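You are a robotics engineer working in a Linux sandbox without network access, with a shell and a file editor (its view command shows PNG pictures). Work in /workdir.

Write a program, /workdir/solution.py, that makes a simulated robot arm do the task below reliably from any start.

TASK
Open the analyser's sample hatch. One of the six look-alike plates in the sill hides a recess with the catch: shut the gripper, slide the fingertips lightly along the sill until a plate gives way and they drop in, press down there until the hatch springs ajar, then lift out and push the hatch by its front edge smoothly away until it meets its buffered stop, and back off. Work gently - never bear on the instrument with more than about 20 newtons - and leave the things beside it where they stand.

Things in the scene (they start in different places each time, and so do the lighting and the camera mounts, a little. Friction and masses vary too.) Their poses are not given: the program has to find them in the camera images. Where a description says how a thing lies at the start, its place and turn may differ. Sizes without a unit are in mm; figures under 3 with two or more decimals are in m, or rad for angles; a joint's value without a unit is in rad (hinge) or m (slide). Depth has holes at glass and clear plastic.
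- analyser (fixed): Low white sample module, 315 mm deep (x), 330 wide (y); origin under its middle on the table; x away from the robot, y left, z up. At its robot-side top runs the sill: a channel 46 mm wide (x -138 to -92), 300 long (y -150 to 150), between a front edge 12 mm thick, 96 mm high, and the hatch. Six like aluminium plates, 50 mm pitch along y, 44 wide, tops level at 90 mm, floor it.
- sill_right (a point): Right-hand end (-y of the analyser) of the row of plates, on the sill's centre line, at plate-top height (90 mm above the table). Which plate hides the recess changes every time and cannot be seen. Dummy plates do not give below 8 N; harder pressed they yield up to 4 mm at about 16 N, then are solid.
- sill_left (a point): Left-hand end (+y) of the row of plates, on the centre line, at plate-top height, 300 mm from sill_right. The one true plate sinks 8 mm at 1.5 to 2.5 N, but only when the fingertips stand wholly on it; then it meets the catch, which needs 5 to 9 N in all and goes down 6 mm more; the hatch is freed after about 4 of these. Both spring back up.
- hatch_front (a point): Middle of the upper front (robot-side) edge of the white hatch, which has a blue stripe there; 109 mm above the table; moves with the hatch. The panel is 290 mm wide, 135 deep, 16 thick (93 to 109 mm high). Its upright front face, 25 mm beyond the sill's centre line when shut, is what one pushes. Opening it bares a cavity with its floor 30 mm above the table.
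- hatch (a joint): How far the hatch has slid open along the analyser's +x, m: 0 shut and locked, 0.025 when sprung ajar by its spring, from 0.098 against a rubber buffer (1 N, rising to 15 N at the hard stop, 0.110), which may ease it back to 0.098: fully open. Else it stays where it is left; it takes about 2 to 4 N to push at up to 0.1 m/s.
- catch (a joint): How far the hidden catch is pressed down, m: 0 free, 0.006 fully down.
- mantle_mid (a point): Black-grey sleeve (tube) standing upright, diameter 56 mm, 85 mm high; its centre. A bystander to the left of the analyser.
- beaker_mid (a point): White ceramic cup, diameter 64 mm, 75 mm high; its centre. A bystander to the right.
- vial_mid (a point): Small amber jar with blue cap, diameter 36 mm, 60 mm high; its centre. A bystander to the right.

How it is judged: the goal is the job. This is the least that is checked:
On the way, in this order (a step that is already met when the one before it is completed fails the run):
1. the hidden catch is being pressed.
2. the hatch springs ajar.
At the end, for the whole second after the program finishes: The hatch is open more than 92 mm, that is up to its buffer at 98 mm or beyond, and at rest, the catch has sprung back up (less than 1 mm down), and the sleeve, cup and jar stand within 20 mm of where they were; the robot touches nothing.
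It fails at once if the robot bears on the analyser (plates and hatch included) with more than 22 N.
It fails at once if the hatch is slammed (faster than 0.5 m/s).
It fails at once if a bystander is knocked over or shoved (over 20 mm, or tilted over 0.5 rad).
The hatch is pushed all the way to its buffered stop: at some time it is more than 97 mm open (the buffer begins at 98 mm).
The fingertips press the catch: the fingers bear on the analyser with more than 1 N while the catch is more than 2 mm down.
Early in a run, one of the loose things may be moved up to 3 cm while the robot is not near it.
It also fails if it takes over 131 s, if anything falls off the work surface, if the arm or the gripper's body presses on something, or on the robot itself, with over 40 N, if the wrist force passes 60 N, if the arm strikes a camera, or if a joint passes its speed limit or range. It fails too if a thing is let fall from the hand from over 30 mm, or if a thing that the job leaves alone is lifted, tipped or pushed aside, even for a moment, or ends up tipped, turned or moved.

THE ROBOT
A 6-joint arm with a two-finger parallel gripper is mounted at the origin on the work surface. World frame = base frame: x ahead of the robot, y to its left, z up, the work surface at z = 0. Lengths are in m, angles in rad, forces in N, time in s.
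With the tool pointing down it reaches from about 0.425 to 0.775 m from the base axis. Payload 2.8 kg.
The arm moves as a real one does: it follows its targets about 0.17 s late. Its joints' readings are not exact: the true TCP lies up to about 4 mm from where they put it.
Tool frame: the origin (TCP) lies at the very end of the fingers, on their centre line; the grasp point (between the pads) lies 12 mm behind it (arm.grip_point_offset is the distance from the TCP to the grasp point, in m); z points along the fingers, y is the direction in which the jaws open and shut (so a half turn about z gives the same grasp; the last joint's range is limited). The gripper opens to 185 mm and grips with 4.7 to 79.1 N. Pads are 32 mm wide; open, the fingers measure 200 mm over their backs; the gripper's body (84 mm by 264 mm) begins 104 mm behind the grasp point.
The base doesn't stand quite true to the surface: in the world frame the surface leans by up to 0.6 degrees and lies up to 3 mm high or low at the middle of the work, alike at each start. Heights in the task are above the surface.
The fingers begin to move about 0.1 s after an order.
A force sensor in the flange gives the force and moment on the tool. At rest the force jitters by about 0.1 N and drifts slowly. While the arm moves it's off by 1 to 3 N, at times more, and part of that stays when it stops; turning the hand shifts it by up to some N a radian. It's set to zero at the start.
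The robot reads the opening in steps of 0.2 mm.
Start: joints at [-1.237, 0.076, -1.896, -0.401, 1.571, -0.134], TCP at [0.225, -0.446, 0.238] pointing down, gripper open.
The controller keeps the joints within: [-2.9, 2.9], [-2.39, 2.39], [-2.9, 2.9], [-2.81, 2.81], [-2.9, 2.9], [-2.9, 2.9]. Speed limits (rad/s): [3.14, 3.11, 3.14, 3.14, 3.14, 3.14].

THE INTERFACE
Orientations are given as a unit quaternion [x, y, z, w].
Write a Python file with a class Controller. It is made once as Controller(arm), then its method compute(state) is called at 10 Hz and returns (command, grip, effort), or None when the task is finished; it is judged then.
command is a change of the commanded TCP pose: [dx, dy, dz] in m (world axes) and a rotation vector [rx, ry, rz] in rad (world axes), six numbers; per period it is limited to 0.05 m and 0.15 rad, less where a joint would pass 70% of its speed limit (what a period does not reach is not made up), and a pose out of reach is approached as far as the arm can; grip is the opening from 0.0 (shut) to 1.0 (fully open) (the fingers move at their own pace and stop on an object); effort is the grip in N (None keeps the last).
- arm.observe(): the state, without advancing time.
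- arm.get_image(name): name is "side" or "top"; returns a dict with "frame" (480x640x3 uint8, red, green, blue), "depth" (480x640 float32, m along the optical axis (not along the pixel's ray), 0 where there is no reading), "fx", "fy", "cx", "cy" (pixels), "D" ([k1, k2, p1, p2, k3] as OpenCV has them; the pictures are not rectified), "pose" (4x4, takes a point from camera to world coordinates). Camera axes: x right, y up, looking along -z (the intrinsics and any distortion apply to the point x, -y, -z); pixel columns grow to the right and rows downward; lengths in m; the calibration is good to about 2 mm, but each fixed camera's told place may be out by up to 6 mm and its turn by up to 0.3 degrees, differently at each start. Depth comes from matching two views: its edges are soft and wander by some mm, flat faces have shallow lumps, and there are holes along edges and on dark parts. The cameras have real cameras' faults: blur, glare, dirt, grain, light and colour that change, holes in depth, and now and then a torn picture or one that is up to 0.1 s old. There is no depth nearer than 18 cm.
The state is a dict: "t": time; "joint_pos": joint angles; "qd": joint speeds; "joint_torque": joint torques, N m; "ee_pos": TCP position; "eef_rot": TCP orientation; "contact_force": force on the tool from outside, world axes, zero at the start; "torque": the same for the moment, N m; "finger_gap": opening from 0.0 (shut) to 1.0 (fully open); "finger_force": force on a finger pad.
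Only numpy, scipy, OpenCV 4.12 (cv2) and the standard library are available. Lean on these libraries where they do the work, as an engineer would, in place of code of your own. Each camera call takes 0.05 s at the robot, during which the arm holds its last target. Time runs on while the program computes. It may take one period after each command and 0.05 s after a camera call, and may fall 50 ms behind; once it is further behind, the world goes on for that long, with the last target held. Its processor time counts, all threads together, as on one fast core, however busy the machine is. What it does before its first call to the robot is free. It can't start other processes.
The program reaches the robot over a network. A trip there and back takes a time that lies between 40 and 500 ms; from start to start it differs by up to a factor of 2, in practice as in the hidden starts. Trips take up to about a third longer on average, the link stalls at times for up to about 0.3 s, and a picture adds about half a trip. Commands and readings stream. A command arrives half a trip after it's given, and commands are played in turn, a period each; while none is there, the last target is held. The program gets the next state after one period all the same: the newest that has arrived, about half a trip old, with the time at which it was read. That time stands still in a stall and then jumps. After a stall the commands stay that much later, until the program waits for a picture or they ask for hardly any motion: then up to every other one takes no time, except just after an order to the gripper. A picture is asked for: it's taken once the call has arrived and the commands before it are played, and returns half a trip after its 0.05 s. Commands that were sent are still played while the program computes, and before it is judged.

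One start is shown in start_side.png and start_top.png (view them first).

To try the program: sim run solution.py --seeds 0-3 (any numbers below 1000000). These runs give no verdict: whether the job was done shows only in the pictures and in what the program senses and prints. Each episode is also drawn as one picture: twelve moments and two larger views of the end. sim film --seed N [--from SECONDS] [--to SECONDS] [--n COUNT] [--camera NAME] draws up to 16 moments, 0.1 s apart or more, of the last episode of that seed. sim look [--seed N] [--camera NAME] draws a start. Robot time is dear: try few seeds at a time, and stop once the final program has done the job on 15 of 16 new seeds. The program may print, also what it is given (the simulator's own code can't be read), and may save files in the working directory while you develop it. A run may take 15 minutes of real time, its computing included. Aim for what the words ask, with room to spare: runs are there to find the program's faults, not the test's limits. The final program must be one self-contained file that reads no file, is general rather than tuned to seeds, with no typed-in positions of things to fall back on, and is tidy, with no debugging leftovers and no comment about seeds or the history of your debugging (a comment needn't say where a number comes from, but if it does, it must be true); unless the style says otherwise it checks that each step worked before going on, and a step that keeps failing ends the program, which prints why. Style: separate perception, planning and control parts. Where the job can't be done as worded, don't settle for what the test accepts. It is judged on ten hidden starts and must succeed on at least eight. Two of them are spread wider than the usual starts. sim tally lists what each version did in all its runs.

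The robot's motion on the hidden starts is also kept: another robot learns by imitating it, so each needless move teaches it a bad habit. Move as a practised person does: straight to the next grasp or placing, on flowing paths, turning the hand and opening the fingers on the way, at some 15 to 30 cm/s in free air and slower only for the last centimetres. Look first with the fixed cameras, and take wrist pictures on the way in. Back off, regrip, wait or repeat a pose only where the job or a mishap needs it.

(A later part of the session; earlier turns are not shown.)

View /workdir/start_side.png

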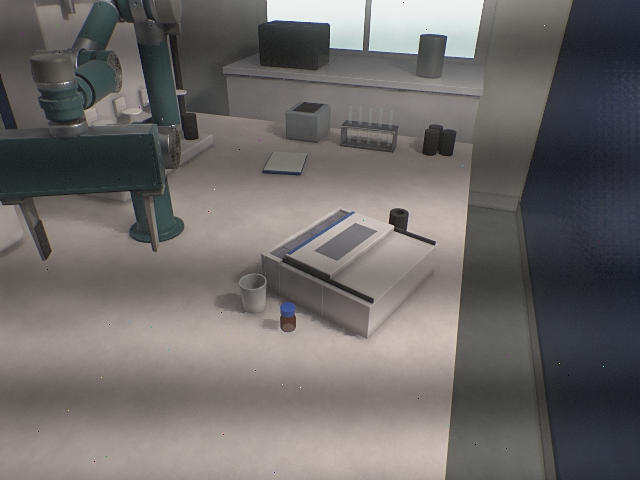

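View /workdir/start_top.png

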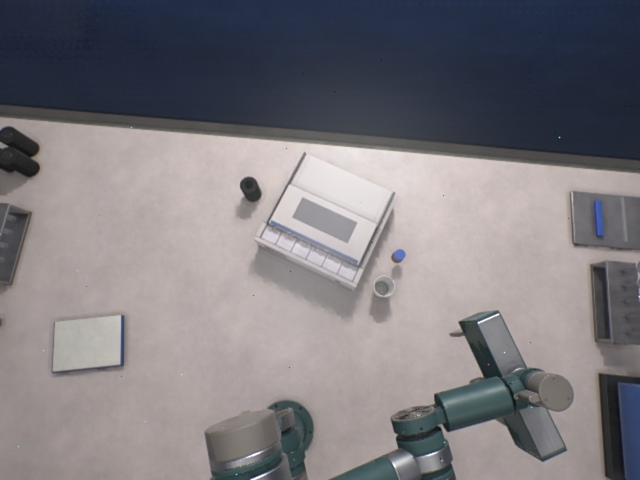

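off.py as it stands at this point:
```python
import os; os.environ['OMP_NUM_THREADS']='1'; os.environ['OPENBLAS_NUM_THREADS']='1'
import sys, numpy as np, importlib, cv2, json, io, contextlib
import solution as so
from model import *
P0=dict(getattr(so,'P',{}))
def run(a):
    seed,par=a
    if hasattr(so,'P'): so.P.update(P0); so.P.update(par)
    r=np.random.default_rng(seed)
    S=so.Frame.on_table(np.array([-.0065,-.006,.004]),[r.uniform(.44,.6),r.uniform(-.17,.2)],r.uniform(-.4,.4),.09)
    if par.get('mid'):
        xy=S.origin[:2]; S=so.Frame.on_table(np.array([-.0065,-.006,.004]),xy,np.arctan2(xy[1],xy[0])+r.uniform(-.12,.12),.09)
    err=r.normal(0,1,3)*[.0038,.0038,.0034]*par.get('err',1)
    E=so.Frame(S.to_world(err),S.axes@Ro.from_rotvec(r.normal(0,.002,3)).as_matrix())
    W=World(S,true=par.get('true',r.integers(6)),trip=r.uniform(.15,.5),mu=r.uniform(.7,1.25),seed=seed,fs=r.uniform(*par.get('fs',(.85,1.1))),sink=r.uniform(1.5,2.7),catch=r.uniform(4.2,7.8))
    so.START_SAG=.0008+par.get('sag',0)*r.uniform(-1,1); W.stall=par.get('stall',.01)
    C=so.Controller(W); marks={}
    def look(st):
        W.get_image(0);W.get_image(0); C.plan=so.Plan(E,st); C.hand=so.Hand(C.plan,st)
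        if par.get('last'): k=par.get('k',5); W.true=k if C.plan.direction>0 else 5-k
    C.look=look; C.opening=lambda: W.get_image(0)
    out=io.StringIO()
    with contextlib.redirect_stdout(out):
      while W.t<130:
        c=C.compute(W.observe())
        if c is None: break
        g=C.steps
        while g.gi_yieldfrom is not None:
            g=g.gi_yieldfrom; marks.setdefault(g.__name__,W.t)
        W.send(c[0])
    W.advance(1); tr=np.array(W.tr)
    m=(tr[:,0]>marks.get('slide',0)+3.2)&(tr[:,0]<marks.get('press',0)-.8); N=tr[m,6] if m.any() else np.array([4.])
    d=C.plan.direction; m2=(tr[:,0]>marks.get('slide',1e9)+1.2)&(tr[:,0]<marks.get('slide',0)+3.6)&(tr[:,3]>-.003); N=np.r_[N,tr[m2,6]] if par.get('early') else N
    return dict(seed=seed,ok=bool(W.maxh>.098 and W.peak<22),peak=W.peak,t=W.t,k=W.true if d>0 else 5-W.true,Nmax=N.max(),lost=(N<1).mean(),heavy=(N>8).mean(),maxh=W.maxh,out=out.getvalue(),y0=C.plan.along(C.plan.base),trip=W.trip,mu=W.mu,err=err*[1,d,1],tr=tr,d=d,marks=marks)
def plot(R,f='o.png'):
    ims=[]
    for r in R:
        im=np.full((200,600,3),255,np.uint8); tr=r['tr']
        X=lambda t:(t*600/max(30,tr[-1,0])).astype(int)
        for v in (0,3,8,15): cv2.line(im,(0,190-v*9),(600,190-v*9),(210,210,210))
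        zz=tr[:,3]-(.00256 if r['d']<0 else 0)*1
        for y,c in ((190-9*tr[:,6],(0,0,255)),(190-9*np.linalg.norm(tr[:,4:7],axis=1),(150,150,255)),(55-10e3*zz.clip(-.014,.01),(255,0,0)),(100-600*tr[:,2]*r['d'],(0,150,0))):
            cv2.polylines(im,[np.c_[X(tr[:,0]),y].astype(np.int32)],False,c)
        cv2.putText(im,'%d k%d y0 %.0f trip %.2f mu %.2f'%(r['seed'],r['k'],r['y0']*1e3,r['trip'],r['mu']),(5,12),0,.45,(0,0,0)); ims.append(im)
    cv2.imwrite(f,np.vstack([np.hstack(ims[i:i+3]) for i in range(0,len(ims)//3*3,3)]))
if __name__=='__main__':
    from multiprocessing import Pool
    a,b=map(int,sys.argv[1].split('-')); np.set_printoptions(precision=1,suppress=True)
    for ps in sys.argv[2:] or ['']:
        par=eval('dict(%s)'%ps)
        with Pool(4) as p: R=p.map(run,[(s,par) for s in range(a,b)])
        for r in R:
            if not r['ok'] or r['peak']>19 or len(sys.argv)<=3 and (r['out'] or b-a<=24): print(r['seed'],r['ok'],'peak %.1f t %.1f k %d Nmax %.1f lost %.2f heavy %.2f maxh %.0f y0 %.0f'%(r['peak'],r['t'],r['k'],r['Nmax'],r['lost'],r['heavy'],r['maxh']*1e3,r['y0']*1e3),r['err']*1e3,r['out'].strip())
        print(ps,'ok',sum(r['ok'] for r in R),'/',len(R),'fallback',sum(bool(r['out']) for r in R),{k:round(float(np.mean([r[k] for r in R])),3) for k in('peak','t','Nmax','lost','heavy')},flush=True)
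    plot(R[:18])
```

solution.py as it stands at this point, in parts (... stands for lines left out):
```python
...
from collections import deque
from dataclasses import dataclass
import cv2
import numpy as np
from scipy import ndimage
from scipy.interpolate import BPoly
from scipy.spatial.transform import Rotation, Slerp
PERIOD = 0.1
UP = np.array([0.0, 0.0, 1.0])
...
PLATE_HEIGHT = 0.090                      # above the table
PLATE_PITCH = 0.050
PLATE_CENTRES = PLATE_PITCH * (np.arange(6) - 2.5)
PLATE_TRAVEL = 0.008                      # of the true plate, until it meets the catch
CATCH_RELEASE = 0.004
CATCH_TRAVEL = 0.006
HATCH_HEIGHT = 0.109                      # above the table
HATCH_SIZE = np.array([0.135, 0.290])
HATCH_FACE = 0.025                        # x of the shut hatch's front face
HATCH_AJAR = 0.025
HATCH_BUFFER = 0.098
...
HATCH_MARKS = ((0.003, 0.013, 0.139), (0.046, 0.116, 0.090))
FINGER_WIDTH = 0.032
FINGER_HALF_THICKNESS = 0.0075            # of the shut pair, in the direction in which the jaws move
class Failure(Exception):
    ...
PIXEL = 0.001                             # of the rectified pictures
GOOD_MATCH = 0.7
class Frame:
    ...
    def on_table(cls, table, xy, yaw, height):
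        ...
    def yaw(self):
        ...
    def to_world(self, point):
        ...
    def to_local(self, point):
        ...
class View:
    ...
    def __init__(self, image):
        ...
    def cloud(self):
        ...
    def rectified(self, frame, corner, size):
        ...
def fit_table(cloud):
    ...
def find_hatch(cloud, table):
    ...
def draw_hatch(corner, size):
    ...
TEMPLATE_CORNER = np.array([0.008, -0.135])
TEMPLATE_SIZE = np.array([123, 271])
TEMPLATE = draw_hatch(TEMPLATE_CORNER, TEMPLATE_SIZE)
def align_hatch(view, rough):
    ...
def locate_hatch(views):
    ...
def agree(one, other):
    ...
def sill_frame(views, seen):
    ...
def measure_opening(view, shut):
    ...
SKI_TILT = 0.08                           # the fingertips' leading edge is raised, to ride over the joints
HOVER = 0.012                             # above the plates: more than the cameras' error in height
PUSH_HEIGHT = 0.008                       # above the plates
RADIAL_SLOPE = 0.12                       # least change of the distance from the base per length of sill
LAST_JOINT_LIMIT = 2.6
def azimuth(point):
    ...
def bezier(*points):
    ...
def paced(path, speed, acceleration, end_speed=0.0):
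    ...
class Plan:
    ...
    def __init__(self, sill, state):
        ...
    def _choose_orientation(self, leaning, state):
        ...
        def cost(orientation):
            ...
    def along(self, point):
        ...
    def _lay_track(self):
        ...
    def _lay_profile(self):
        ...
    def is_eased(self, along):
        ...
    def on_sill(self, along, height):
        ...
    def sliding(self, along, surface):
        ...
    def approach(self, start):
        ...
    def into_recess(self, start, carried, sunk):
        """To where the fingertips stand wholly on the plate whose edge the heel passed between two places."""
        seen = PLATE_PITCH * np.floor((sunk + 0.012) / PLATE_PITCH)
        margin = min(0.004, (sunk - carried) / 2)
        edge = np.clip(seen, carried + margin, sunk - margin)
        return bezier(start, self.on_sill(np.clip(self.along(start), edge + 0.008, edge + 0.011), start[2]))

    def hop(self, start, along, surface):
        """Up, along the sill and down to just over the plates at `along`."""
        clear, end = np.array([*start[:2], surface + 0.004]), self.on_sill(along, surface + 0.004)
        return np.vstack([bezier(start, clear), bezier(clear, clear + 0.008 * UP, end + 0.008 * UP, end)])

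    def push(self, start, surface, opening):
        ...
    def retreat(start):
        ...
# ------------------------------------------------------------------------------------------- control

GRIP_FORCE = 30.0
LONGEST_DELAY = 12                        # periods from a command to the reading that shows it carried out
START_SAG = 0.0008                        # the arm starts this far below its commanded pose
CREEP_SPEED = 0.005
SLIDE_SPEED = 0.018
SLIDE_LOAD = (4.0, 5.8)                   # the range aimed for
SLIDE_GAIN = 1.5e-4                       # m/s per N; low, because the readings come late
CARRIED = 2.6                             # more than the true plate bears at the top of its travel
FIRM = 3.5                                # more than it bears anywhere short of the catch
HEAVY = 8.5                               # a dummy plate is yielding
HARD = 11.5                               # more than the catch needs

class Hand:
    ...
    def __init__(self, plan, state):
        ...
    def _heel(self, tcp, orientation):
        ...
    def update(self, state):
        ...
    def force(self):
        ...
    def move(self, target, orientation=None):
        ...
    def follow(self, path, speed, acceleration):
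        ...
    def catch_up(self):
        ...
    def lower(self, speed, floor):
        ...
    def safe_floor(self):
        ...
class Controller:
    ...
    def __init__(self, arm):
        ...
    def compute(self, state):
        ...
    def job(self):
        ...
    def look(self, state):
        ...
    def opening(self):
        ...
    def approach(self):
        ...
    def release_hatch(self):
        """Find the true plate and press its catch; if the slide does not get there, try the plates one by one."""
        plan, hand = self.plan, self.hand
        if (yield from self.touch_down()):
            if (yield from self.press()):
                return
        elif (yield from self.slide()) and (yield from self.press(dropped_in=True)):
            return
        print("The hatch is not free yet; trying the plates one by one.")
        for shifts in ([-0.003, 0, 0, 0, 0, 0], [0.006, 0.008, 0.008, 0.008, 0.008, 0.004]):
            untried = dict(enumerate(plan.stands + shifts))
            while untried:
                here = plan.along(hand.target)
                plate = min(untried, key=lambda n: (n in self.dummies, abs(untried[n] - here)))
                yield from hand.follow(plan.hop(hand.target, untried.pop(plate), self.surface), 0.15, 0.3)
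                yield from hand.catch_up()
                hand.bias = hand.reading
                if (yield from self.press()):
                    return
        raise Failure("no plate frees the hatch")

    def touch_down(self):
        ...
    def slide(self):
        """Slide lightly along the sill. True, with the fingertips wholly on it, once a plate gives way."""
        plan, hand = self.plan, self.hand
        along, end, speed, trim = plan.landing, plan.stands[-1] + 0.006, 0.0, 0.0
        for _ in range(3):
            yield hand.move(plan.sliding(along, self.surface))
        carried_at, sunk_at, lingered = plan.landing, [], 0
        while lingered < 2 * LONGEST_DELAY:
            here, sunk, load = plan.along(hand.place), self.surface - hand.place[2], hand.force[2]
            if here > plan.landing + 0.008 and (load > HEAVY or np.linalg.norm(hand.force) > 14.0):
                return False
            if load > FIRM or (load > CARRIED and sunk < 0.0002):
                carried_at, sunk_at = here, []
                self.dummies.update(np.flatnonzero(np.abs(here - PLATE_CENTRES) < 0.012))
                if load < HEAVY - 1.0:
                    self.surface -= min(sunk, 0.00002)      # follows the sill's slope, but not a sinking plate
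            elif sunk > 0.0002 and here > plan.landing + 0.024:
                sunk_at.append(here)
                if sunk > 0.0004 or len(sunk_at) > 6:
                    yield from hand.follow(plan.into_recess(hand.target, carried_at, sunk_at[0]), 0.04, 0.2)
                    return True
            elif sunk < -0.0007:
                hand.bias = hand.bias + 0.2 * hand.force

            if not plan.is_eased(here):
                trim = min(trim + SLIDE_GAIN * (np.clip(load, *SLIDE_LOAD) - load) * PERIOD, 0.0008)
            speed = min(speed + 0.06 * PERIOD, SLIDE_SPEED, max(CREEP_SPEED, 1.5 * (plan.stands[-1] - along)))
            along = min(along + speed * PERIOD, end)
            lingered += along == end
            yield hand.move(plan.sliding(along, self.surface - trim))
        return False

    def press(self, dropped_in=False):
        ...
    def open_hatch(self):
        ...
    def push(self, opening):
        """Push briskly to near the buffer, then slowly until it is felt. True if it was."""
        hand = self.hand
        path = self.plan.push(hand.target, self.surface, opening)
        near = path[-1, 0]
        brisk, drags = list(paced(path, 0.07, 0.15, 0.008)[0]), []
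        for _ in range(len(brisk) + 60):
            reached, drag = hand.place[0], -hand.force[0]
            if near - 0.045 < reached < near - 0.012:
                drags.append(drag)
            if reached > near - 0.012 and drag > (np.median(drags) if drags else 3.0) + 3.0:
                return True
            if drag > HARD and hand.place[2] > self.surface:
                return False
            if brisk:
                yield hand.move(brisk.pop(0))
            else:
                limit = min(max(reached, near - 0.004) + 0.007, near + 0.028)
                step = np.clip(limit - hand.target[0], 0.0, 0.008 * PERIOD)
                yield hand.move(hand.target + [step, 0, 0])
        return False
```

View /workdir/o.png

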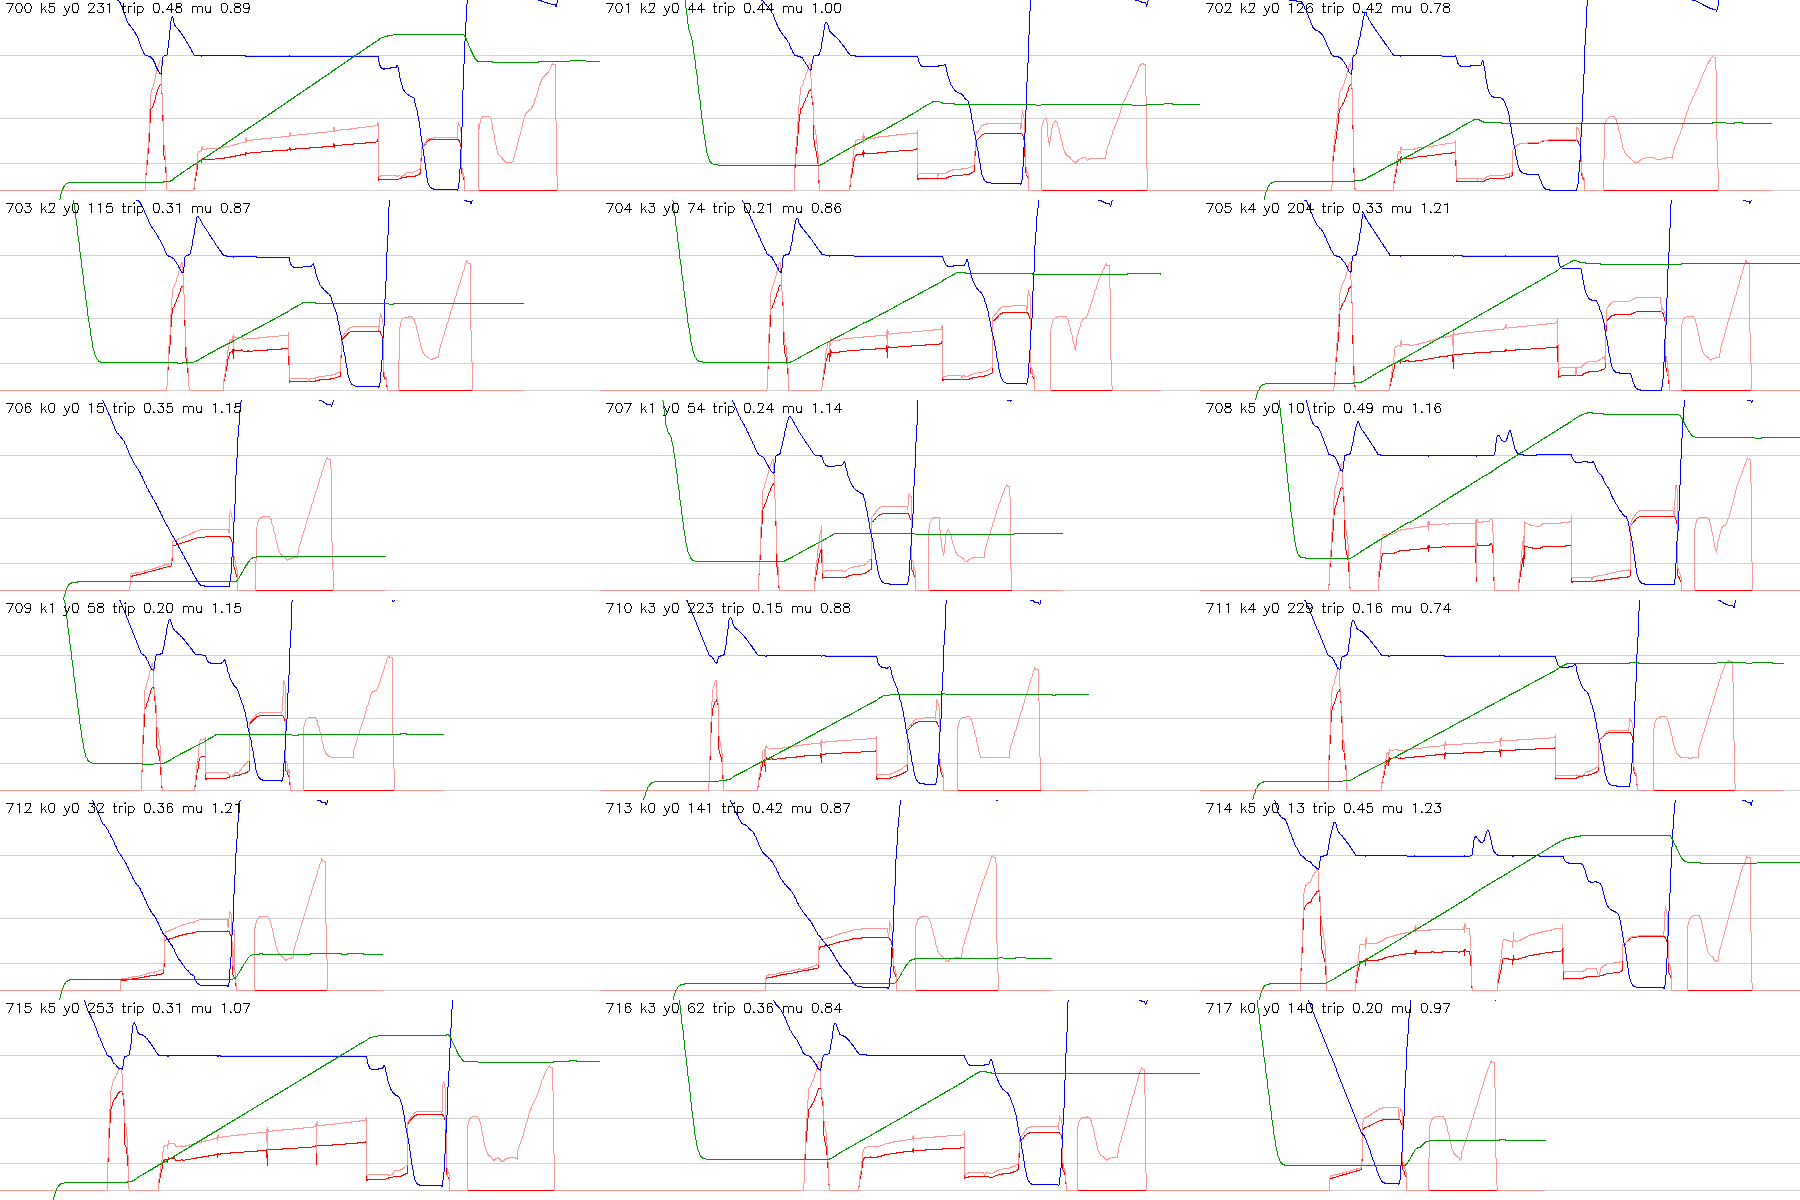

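```bash
cd /workdir; python3 - <<'E'
s=open('tail.py').read()
s=s.replace("-0.0009","-0.0008").replace("(4.0, 5.8)","(4.0, 5.4)")
s=s.replace("""        for shifts in ([-0.003, 0, 0, 0, 0, 0], [0.006, 0.008, 0.008, 0.008, 0.008, 0.004]):
            untried = dict(enumerate(plan.stands + shifts))
""","""        for stands in plan.tries():
            untried = dict(enumerate(stands))
""")
s=s.replace("""    def hop(self""",'''    def tries(self):
        """Two rounds of places for trying the plates singly, the second farther on; clear of the end walls."""
        return self.stands - [0.003, 0, 0, 0, 0, 0], self.stands + [0.006, 0.008, 0.008, 0.008, 0.008, 0.004]

    def hop(self''')
s=s.replace("""        for _ in range(3):
            yield hand.move(plan.sliding""","""        for _ in range(3):                                  # ease off the first plate before moving on
            yield hand.move(plan.sliding""")
s=s.replace("""            elif sunk < -0.0007:
""","""            elif sunk < -0.0007:                            # clear of the plates: what is read is bias
""")
s=s.replace("""            else:
                limit = min""","""            else:                                           # never far ahead of the last reading
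                limit = min""")
open('tail.py','w').write(s)
E
cat head.py tail.py > solution.py; awk 'length>120' solution.py; sed -i "s/out=out.getvalue()/out=''.join(l for l in out.getvalue().splitlines() if not l.startswith('Done'))/" off.py; python3 off.py 900-1000 'fs=(.8,1.2),stall=.02'; python3 off.py 500-600 err=1.6; sed -n '1,/def push(self, start/p' solution.py
```

```bash
cd /workdir; sim run solution.py --seeds 1000-1007
```

```text
fs=(.8,1.2),stall=.02 ok 100 / 100 fallback 0 {'peak': 14.294, 't': 28.125, 'Nmax': 4.157, 'lost': 0.15, 'heavy': 0.0}
512 True peak 17.1 t 26.5 k 0 Nmax 1.6 lost 0.96 heavy 0.00 maxh 106 y0 331 [13.3  8.3  0.3] The hatch is not free yet; trying the plates one by one.
570 True peak 16.2 t 25.6 k 0 Nmax 0.9 lost 1.00 heavy 0.00 maxh 107 y0 103 [-8.2  8.5  5.6] The hatch is not free yet; trying the plates one by one.
578 True peak 15.0 t 34.6 k 2 Nmax 3.6 lost 0.00 heavy 0.00 maxh 106 y0 17 [-3.3 -3.2  1.8] The hatch is not free yet; trying the plates one by one.
596 True peak 15.7 t 84.4 k 0 Nmax 6.7 lost 0.01 heavy 0.00 maxh 107 y0 138 [ 0.7 12.3  0.6] The hatch is not free yet; trying the plates one by one.
err=1.6 ok 100 / 100 fallback 4 {'peak': 14.293, 't': 27.8, 'Nmax': 4.161, 'lost': 0.153, 'heavy': 0.0}
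"""Open the analyser's sample hatch: feel along the sill for the hidden catch, press it, push the hatch open.

Three parts: perception (where the analyser is, how far the hatch is open), planning (poses and paths)
and control (the steps of the job, each guarded by the force sensor and checked before the next).

The sill frame has its origin in the middle of the row of plates, at plate-top height; x points toward
the hatch, y along the sill to the left, z up from the table. Units are m, s, N and rad.
"""
from collections import deque
from dataclasses import dataclass

import cv2
import numpy as np
from scipy import ndimage
from scipy.interpolate import BPoly
from scipy.spatial.transform import Rotation, Slerp

PERIOD = 0.1
UP = np.array([0.0, 0.0, 1.0])

# The analyser
PLATE_HEIGHT = 0.090                      # above the table
PLATE_PITCH = 0.050
PLATE_CENTRES = PLATE_PITCH * (np.arange(6) - 2.5)
PLATE_TRAVEL = 0.008                      # of the true plate, until it meets the catch
CATCH_RELEASE = 0.004
CATCH_TRAVEL = 0.006
HATCH_HEIGHT = 0.109                      # above the table
HATCH_SIZE = np.array([0.135, 0.290])
HATCH_FACE = 0.025                        # x of the shut hatch's front face
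HATCH_AJAR = 0.025
HATCH_BUFFER = 0.098
# Dark marks on the hatch, measured in the pictures: from, to (behind the front edge), half width
HATCH_MARKS = ((0.003, 0.013, 0.139), (0.046, 0.116, 0.090))

FINGER_WIDTH = 0.032
FINGER_HALF_THICKNESS = 0.0075            # of the shut pair, in the direction in which the jaws move


class Failure(Exception):
    """A step of the job could not be done."""


# ---------------------------------------------------------------------------------------- perception

PIXEL = 0.001                             # of the rectified pictures
GOOD_MATCH = 0.7


@dataclass
class Frame:
    """A place and a turn in the world."""
    origin: np.ndarray
    axes: np.ndarray

    @classmethod
    def on_table(cls, table, xy, yaw, height):
        """The frame at `height` over the table plane z = table . (x, y, 1), turned by `yaw`."""
        up = np.array([-table[0], -table[1], 1.0])
        up /= np.linalg.norm(up)
        left = np.cross(up, [np.cos(yaw), np.sin(yaw), 0.0])
        left /= np.linalg.norm(left)
        return cls(np.array([*xy, table @ [*xy, 1.0] + height]), np.column_stack([np.cross(left, up), left, up]))

    @property
    def yaw(self):
        return np.arctan2(self.axes[1, 0], self.axes[0, 0])

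    def to_world(self, point):
        return self.origin + self.axes @ point

    def to_local(self, point):
        return (point - self.origin) @ self.axes


class View:
    """One picture from a fixed camera."""

    def __init__(self, image):
        self.colour = image["frame"]
        self.depth = image["depth"]
        pose = np.asarray(image["pose"], float)
        self.camera = Frame(pose[:3, 3], pose[:3, :3] * [1, -1, -1])      # OpenCV's axes
        self.matrix = np.array([[image["fx"], 0, image["cx"]], [0, image["fy"], image["cy"]], [0, 0, 1.0]])
        self.distortion = np.asarray(image["D"], float)

    def cloud(self):
        """World points of every other pixel; NaN where there is no depth."""
        depth = self.depth[::2, ::2]
        rows, columns = 2 * np.indices(depth.shape, np.float32)
        pixels = np.dstack([columns, rows]).reshape(-1, 1, 2)
        rays = cv2.undistortPoints(pixels, self.matrix, self.distortion).reshape(*depth.shape, 2)
        local = np.dstack([rays, np.ones_like(depth)]) * np.where(depth > 0, depth, np.nan)[..., None]
        return local @ self.camera.axes.T + self.camera.origin

    def rectified(self, frame, corner, size):
        """The frame's xy plane in grey as seen from above, with x along the rows and y down the columns."""
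        start = frame.to_world([*corner, 0.0]) - self.camera.origin
        pixel_to_ray = self.camera.axes.T @ np.column_stack([frame.axes[:, :2] * PIXEL, start])
        maps = cv2.initUndistortRectifyMap(self.matrix, self.distortion, np.linalg.inv(pixel_to_ray), np.eye(3),
                                           tuple(int(n) for n in size), cv2.CV_32FC1)
        return cv2.cvtColor(cv2.remap(self.colour, *maps, cv2.INTER_LINEAR), cv2.COLOR_RGB2GRAY).astype(np.float32)


def fit_table(cloud):
    """The table plane (a, b, c), z = a x + b y + c, from the points ahead of the robot; or None."""
    x, y, z = np.moveaxis(cloud, -1, 0)
    points = cloud[(np.abs(z) < 0.025) & (x > 0.25) & (x < 0.85) & (np.abs(y) < 0.45)][::3]
    if len(points) < 300:
        return None
    design = np.column_stack([points[:, :2], np.ones(len(points))])
    keep = np.ones(len(points), bool)
    for _ in range(4):
        table = np.linalg.lstsq(design[keep], points[keep, 2], rcond=None)[0]
        error = points[:, 2] - design @ table
        keep = np.abs(error) < 2.5 * error[keep].std()
    return table


def find_hatch(cloud, table):
    """Rough xy of the middle of the hatch's front edge and its yaw, from its height and size; or None."""
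    height = np.nan_to_num(cloud[..., 2] - cloud[..., :2] @ table[:2] - table[2]).astype(np.float32)
    height = cv2.medianBlur(height, 3)
    raised = (height > HATCH_HEIGHT - 0.008) & (height < HATCH_HEIGHT + 0.016)
    labels, count = ndimage.label(ndimage.binary_opening(raised, np.ones((4, 4))))
    labels[np.isnan(cloud[..., 2])] = 0
    best, least_misfit = None, 0.05
    for label in range(1, count + 1):
        xy = cloud[labels == label][:, :2]
        if len(xy) < 200 or np.linalg.norm(xy.mean(0)) > 1.0:
            continue
        variances, axes = np.linalg.eigh(np.cov(xy.T))
        misfit = np.abs(np.sqrt(12 * variances) - HATCH_SIZE).max()
        if misfit < least_misfit:
            away = axes[:, 0] * np.sign(axes[:, 0] @ xy.mean(0))
            best, least_misfit = (xy.mean(0) - away * HATCH_SIZE[0] / 2, np.arctan2(away[1], away[0])), misfit
    return best


def draw_hatch(corner, size):
    """The hatch's top as a rectified picture would show it."""
    x, y = np.meshgrid(*(corner[i] + PIXEL * np.arange(size[i]) for i in (0, 1)))
    picture = np.ones(x.shape, np.float32)
    for front, back, half_width in HATCH_MARKS:
        inside = np.minimum(np.minimum(x - front, back - x), half_width - np.abs(y))
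        picture -= np.clip(inside / PIXEL + 0.5, 0, 1)
    return cv2.GaussianBlur(picture, (0, 0), 2.0)


TEMPLATE_CORNER = np.array([0.008, -0.135])
TEMPLATE_SIZE = np.array([123, 271])
TEMPLATE = draw_hatch(TEMPLATE_CORNER, TEMPLATE_SIZE)


def align_hatch(view, rough):
    """The frame of the hatch's front edge from the marks on its top, or None if they do not match."""
    margin = 35
    corner = TEMPLATE_CORNER - margin * PIXEL
    picture = view.rectified(rough, corner, TEMPLATE_SIZE + 2 * margin)
    place = cv2.minMaxLoc(cv2.matchTemplate(picture, TEMPLATE, cv2.TM_CCOEFF_NORMED))[3]
    warp = np.float32([[1, 0, place[0]], [0, 1, place[1]]])
    try:
        match, warp = cv2.findTransformECC(TEMPLATE, picture, warp, cv2.MOTION_EUCLIDEAN,
                                           (cv2.TERM_CRITERIA_COUNT | cv2.TERM_CRITERIA_EPS, 20, 1e-4), None, 5)
    except cv2.error:
        return None
    if match < GOOD_MATCH:
        return None
    shift = corner + PIXEL * (warp @ [*(-TEMPLATE_CORNER / PIXEL), 1.0])
    turn = Rotation.from_euler("z", np.arctan2(warp[1, 0], warp[0, 0])).as_matrix()
    return Frame(rough.to_world([*shift, 0.0]), rough.axes @ turn)


def locate_hatch(views):
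    """The shut hatch's frame as each camera sees it; a camera that cannot make it out is left out."""
    clouds = {name: view.cloud() for name, view in views.items()}
    tables = {name: table for name in views if (table := fit_table(clouds[name])) is not None}
    guesses = [guess for name in tables if (guess := find_hatch(clouds[name], tables[name])) is not None]
    seen = {}
    for name, table in tables.items():
        for xy, yaw in guesses:
            frame = align_hatch(views[name], Frame.on_table(table, xy, yaw, HATCH_HEIGHT))
            if frame is not None:
                seen[name] = frame
                break
    return seen


def agree(one, other):
    """Whether two cameras' frames differ by no more than the errors of their mounts explain."""
    return np.linalg.norm(one.origin - other.origin) < 0.030 and abs(one.yaw - other.yaw) < 0.02


def sill_frame(views, seen):
    """The sill frame from the cameras' hatch frames, each trusted half as much along its line of sight."""
    weights, weighted = np.zeros((3, 3)), np.zeros(3)
    for name, frame in seen.items():
        sight = frame.origin - views[name].camera.origin
        weight = np.eye(3) - 0.5 * np.outer(sight, sight) / (sight @ sight)
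        weights += weight
        weighted += weight @ frame.origin
    axes = Rotation.from_matrix([frame.axes for frame in seen.values()]).mean().as_matrix()
    hatch = Frame(np.linalg.solve(weights, weighted), axes)
    return Frame(hatch.to_world([-HATCH_FACE, 0.0, PLATE_HEIGHT - HATCH_HEIGHT]), axes)


def measure_opening(view, shut):
    """How far the hatch stands from its frame `shut`, or None if it cannot be made out.

    The arm hides part of the hatch, so it is matched in strips and the clearest strip counts.
    """
    before, beyond, strips, width = 15, 125, 5, 30      # pixels
    corner = [TEMPLATE_CORNER[0] - before * PIXEL, -strips * width / 2 * PIXEL - 0.010]
    picture = view.rectified(shut, corner, (TEMPLATE_SIZE[0] + before + beyond, strips * width))
    profiles = np.log(np.median(picture.reshape(strips, width, -1), axis=1) + 5.0).astype(np.float32)
    pattern = TEMPLATE[[TEMPLATE_SIZE[1] // 2]]
    edges = [ndimage.gaussian_filter1d(rows, 2.0, axis=1, order=1) for rows in (profiles, pattern)]
    _, match, _, place = cv2.minMaxLoc(cv2.matchTemplate(*edges, cv2.TM_CCOEFF_NORMED))
    return (place[0] - before) * PIXEL if match > GOOD_MATCH else None


# ------------------------------------------------------------------------------------------ planning

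SKI_TILT = 0.08                           # the fingertips' leading edge is raised, to ride over the joints
HOVER = 0.012                             # above the plates: more than the cameras' error in height
PUSH_HEIGHT = 0.008                       # above the plates
RADIAL_SLOPE = 0.12                       # least change of the distance from the base per length of sill
LAST_JOINT_LIMIT = 2.6


def azimuth(point):
    return np.arctan2(point[1], point[0])


def bezier(*points):
    return BPoly(np.array(points, float)[:, None, :], [0, 1])(np.linspace(0, 1, 200))


def paced(path, speed, acceleration, end_speed=0.0):
    """One point of a finely sampled path for each period, and the share of the path done by then."""
    way = np.r_[0.0, np.cumsum(np.linalg.norm(np.diff(path, axis=0), axis=1))]
    if way[-1] < 1e-5:
        return path[-1:], np.ones(1)
    gathering, braking = 2 * acceleration * way, 2 * acceleration * (way[-1] - way) + end_speed ** 2
    pace = np.minimum(speed, np.sqrt(np.minimum(gathering, braking)))
    times = np.r_[0.0, np.cumsum(2 * np.diff(way) / (pace[1:] + pace[:-1] + 1e-9))]
    done = np.interp(np.linspace(0, times[-1], int(np.ceil(times[-1] / PERIOD)) + 1)[1:], times, way)
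    return np.column_stack([np.interp(done, way, axis) for axis in path.T]), done / way[-1]


class Plan:
    """Poses and paths in the sill frame. Points are those of the heel, the fingertips' trailing edge.

    The slide begins at the end of the sill that is farther from the robot: drawn inward the fingertips
    ride lightly, while pushed outward their friction makes them dig in. `along` is y counted in the
    direction of the slide, and the plates are numbered in the order in which it meets them.
    """

    def __init__(self, sill, state):
        self.sill = sill
        self.base = sill.to_local(np.zeros(3))
        self.direction = 1.0 if self.base[1] > 0 else -1.0
        leaning = Rotation.from_matrix(sill.axes) * Rotation.from_euler("x", self.direction * SKI_TILT)
        self.orientation = self._choose_orientation(leaning, state)
        self.heel = (self.orientation.inv() * leaning).apply([0.0, -self.direction * FINGER_WIDTH / 2, 0.0])
        self.stands = PLATE_CENTRES - FINGER_WIDTH / 2      # `along` with the fingertips in mid-plate
        self.landing = self.stands[0] + 0.003               # a little away from the sill's end wall
        self.turning, self.track = self._lay_track()
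        self.eased, self.profile = self._lay_profile()

    def _choose_orientation(self, leaning, state):
        """Jaws across the sill, by the shorter turn that keeps the last joint within its range."""
        now = Rotation.from_quat(state["eef_rot"])
        ends = [self.sill.to_world([0.0, y, 0.0]) for y in PLATE_CENTRES[[0, -1]]]
        swings = np.array([azimuth(end) - azimuth(state["ee_pos"]) for end in ends])

        def cost(orientation):
            turn = (orientation * now.inv()).as_rotvec()[2]
            return np.abs(state["joint_pos"][5] + swings - turn).max() > LAST_JOINT_LIMIT, abs(turn)

        return min((leaning * Rotation.from_euler("xz", [np.pi, yaw]) for yaw in (np.pi / 2, -np.pi / 2)), key=cost)

    def along(self, point):
        return self.direction * point[1]

    def _lay_track(self):
        """The turning point, and x as a function of `along`.

        The shoulder and elbow stick when they reverse or nearly stand still. So the track leaves the sill's
        centre line by a few millimetres, to keep nearing the base at a clear rate up to a turning point and
        to leave it as clearly after. That point lies where the heel has just tried a plate.
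        """
        nearest, step = self.along(self.base), 0.001
        turning = min(PLATE_CENTRES - PLATE_PITCH / 2 + 0.014, key=lambda along: abs(along - nearest))
        along = np.arange(self.stands[0], self.stands[-1] + 2 * step, step)
        straight = (along - nearest) / -self.base[0]
        wanted = np.where(along < turning, np.minimum(straight, -RADIAL_SLOPE), np.maximum(straight, RADIAL_SLOPE))
        x = np.cumsum(wanted - straight) * step
        return turning, (along, x - (x.max() + x.min()) / 2)

    def _lay_profile(self):
        """The stretches on which the fingertips are eased off, and their target height as a function of `along`.

        Under load, stiction turns a joint's reversal into a surge of force. So after the first touch and at
        the turning point the target rises over the plate just tried, and glides back in before the next.
        """
        start, turn = self.landing, self.turning
        eased = [(-np.inf, start + 0.040)]
        knots = [(start + 0.005, 0.004), (start + 0.036, -0.0008)]
        if turn < self.stands[-1]:
            eased.append((turn - 0.003, turn + 0.034))
            knots += [(turn - 0.003, -0.0008), (turn, 0.0025), (turn + 0.005, 0.0025), (turn + 0.030, -0.0005)]
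        return eased, tuple(zip(*knots))

    def is_eased(self, along):
        return any(first < along < last for first, last in self.eased)

    def on_sill(self, along, height):
        return np.array([np.interp(along, *self.track), self.direction * along, height])

    def sliding(self, along, surface):
        return self.on_sill(along, surface + np.interp(along, *self.profile))

    def approach(self, start):
        """A swing about the base from `start` that comes down over the first plate."""
        ends = [self.sill.to_world(point) for point in (start, self.on_sill(self.landing, HOVER))]
        first, last = (np.array([np.hypot(*end[:2]), azimuth(end), end[2]]) for end in ends)
        radius, angle, z = bezier(first, last + 0.12 * UP, last + 0.05 * UP, last).T
        return self.sill.to_local(np.column_stack([radius * np.cos(angle), radius * np.sin(angle), z]))

    def into_recess(self, start, carried, sunk):
        """To where the fingertips stand wholly on the plate whose edge the heel passed between two places."""
        seen = PLATE_PITCH * np.floor((sunk + 0.012) / PLATE_PITCH)
        margin = min(0.004, (sunk - carried) / 2)
        edge = np.clip(seen, carried + margin, sunk - margin)
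        return bezier(start, self.on_sill(np.clip(self.along(start), edge + 0.008, edge + 0.011), start[2]))

    def tries(self):
        """Two rounds of places for trying the plates singly, the second farther on; clear of the end walls."""
        return self.stands - [0.003, 0, 0, 0, 0, 0], self.stands + [0.006, 0.008, 0.008, 0.008, 0.008, 0.004]

    def hop(self, start, along, surface):
        """Up, along the sill and down to just over the plates at `along`."""
        clear, end = np.array([*start[:2], surface + 0.004]), self.on_sill(along, surface + 0.004)
        return np.vstack([bezier(start, clear), bezier(clear, clear + 0.008 * UP, end + 0.008 * UP, end)])

    def push(self, start, surface, opening):
```

```text
seed 1000: ran (33.02 s)
  peaks (forces smoothed over 0.04 s; joint_speed as a share of its limit): {'wrist_N': 14.48, 'joint_speed': 0.22}
  printed:
    Done: the hatch is seen 97 mm open.
seed 1001: ran (17.43 s)
  peaks (forces smoothed over 0.04 s; joint_speed as a share of its limit): {'wrist_N': 9.86, 'joint_speed': 0.28}
  printed:
    Done: the hatch is seen 97 mm open.
seed 1002: ran (31.45 s)
  peaks (forces smoothed over 0.04 s; joint_speed as a share of its limit): {'wrist_N': 13.96, 'joint_speed': 0.23}
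  printed:
    Done: the hatch is seen 96 mm open.
seed 1003: ran (36.38 s, 0.07 s of it while the program computed)
  peaks (forces smoothed over 0.04 s; joint_speed as a share of its limit): {'wrist_N': 14.65, 'joint_speed': 0.34}
  printed:
    The hatch is not free yet; trying the plates one by one.
    Done: the hatch is seen 97 mm open.
seed 1004: ran (31.17 s)
  peaks (forces smoothed over 0.04 s; joint_speed as a share of its limit): {'wrist_N': 13.38, 'joint_speed': 0.37}
  printed:
    Done: the hatch is seen 97 mm open.
seed 1005: ran (27.29 s, 0.07 s of it while the program computed)
  peaks (forces smoothed over 0.04 s; joint_speed as a share of its limit): {'wrist_N': 13.62, 'joint_speed': 0.28}
  printed:
    Done: the hatch is seen 97 mm open.
seed 1006: ran (19.37 s, 0.12 s of it while the program computed)
  peaks (forces smoothed over 0.04 s; joint_speed as a share of its limit): {'wrist_N': 12.12, 'joint_speed': 0.37}
  printed:
    Done: the hatch is seen 97 mm open.
seed 1007: ran (21.17 s)
  peaks (forces smoothed over 0.04 s; joint_speed as a share of its limit): {'wrist_N': 13.27, 'joint_speed': 0.25}
  printed:
    Done: the hatch is seen 96 mm open.
seed 1000 drawn, picture: /workdir/pics/film_44_1000.png
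seed 1001 drawn, picture: /workdir/pics/film_44_1001.png
seed 1002 drawn, picture: /workdir/pics/film_44_1002.png
seed 1003 drawn, picture: /workdir/pics/film_44_1003.png
seed 1004 drawn, picture: /workdir/pics/film_44_1004.png
seed 1005 drawn, picture: /workdir/pics/film_44_1005.png
seed 1006 drawn, picture: /workdir/pics/film_44_1006.png
seed 1007 drawn, picture: /workdir/pics/film_44_1007.png
8 run
```

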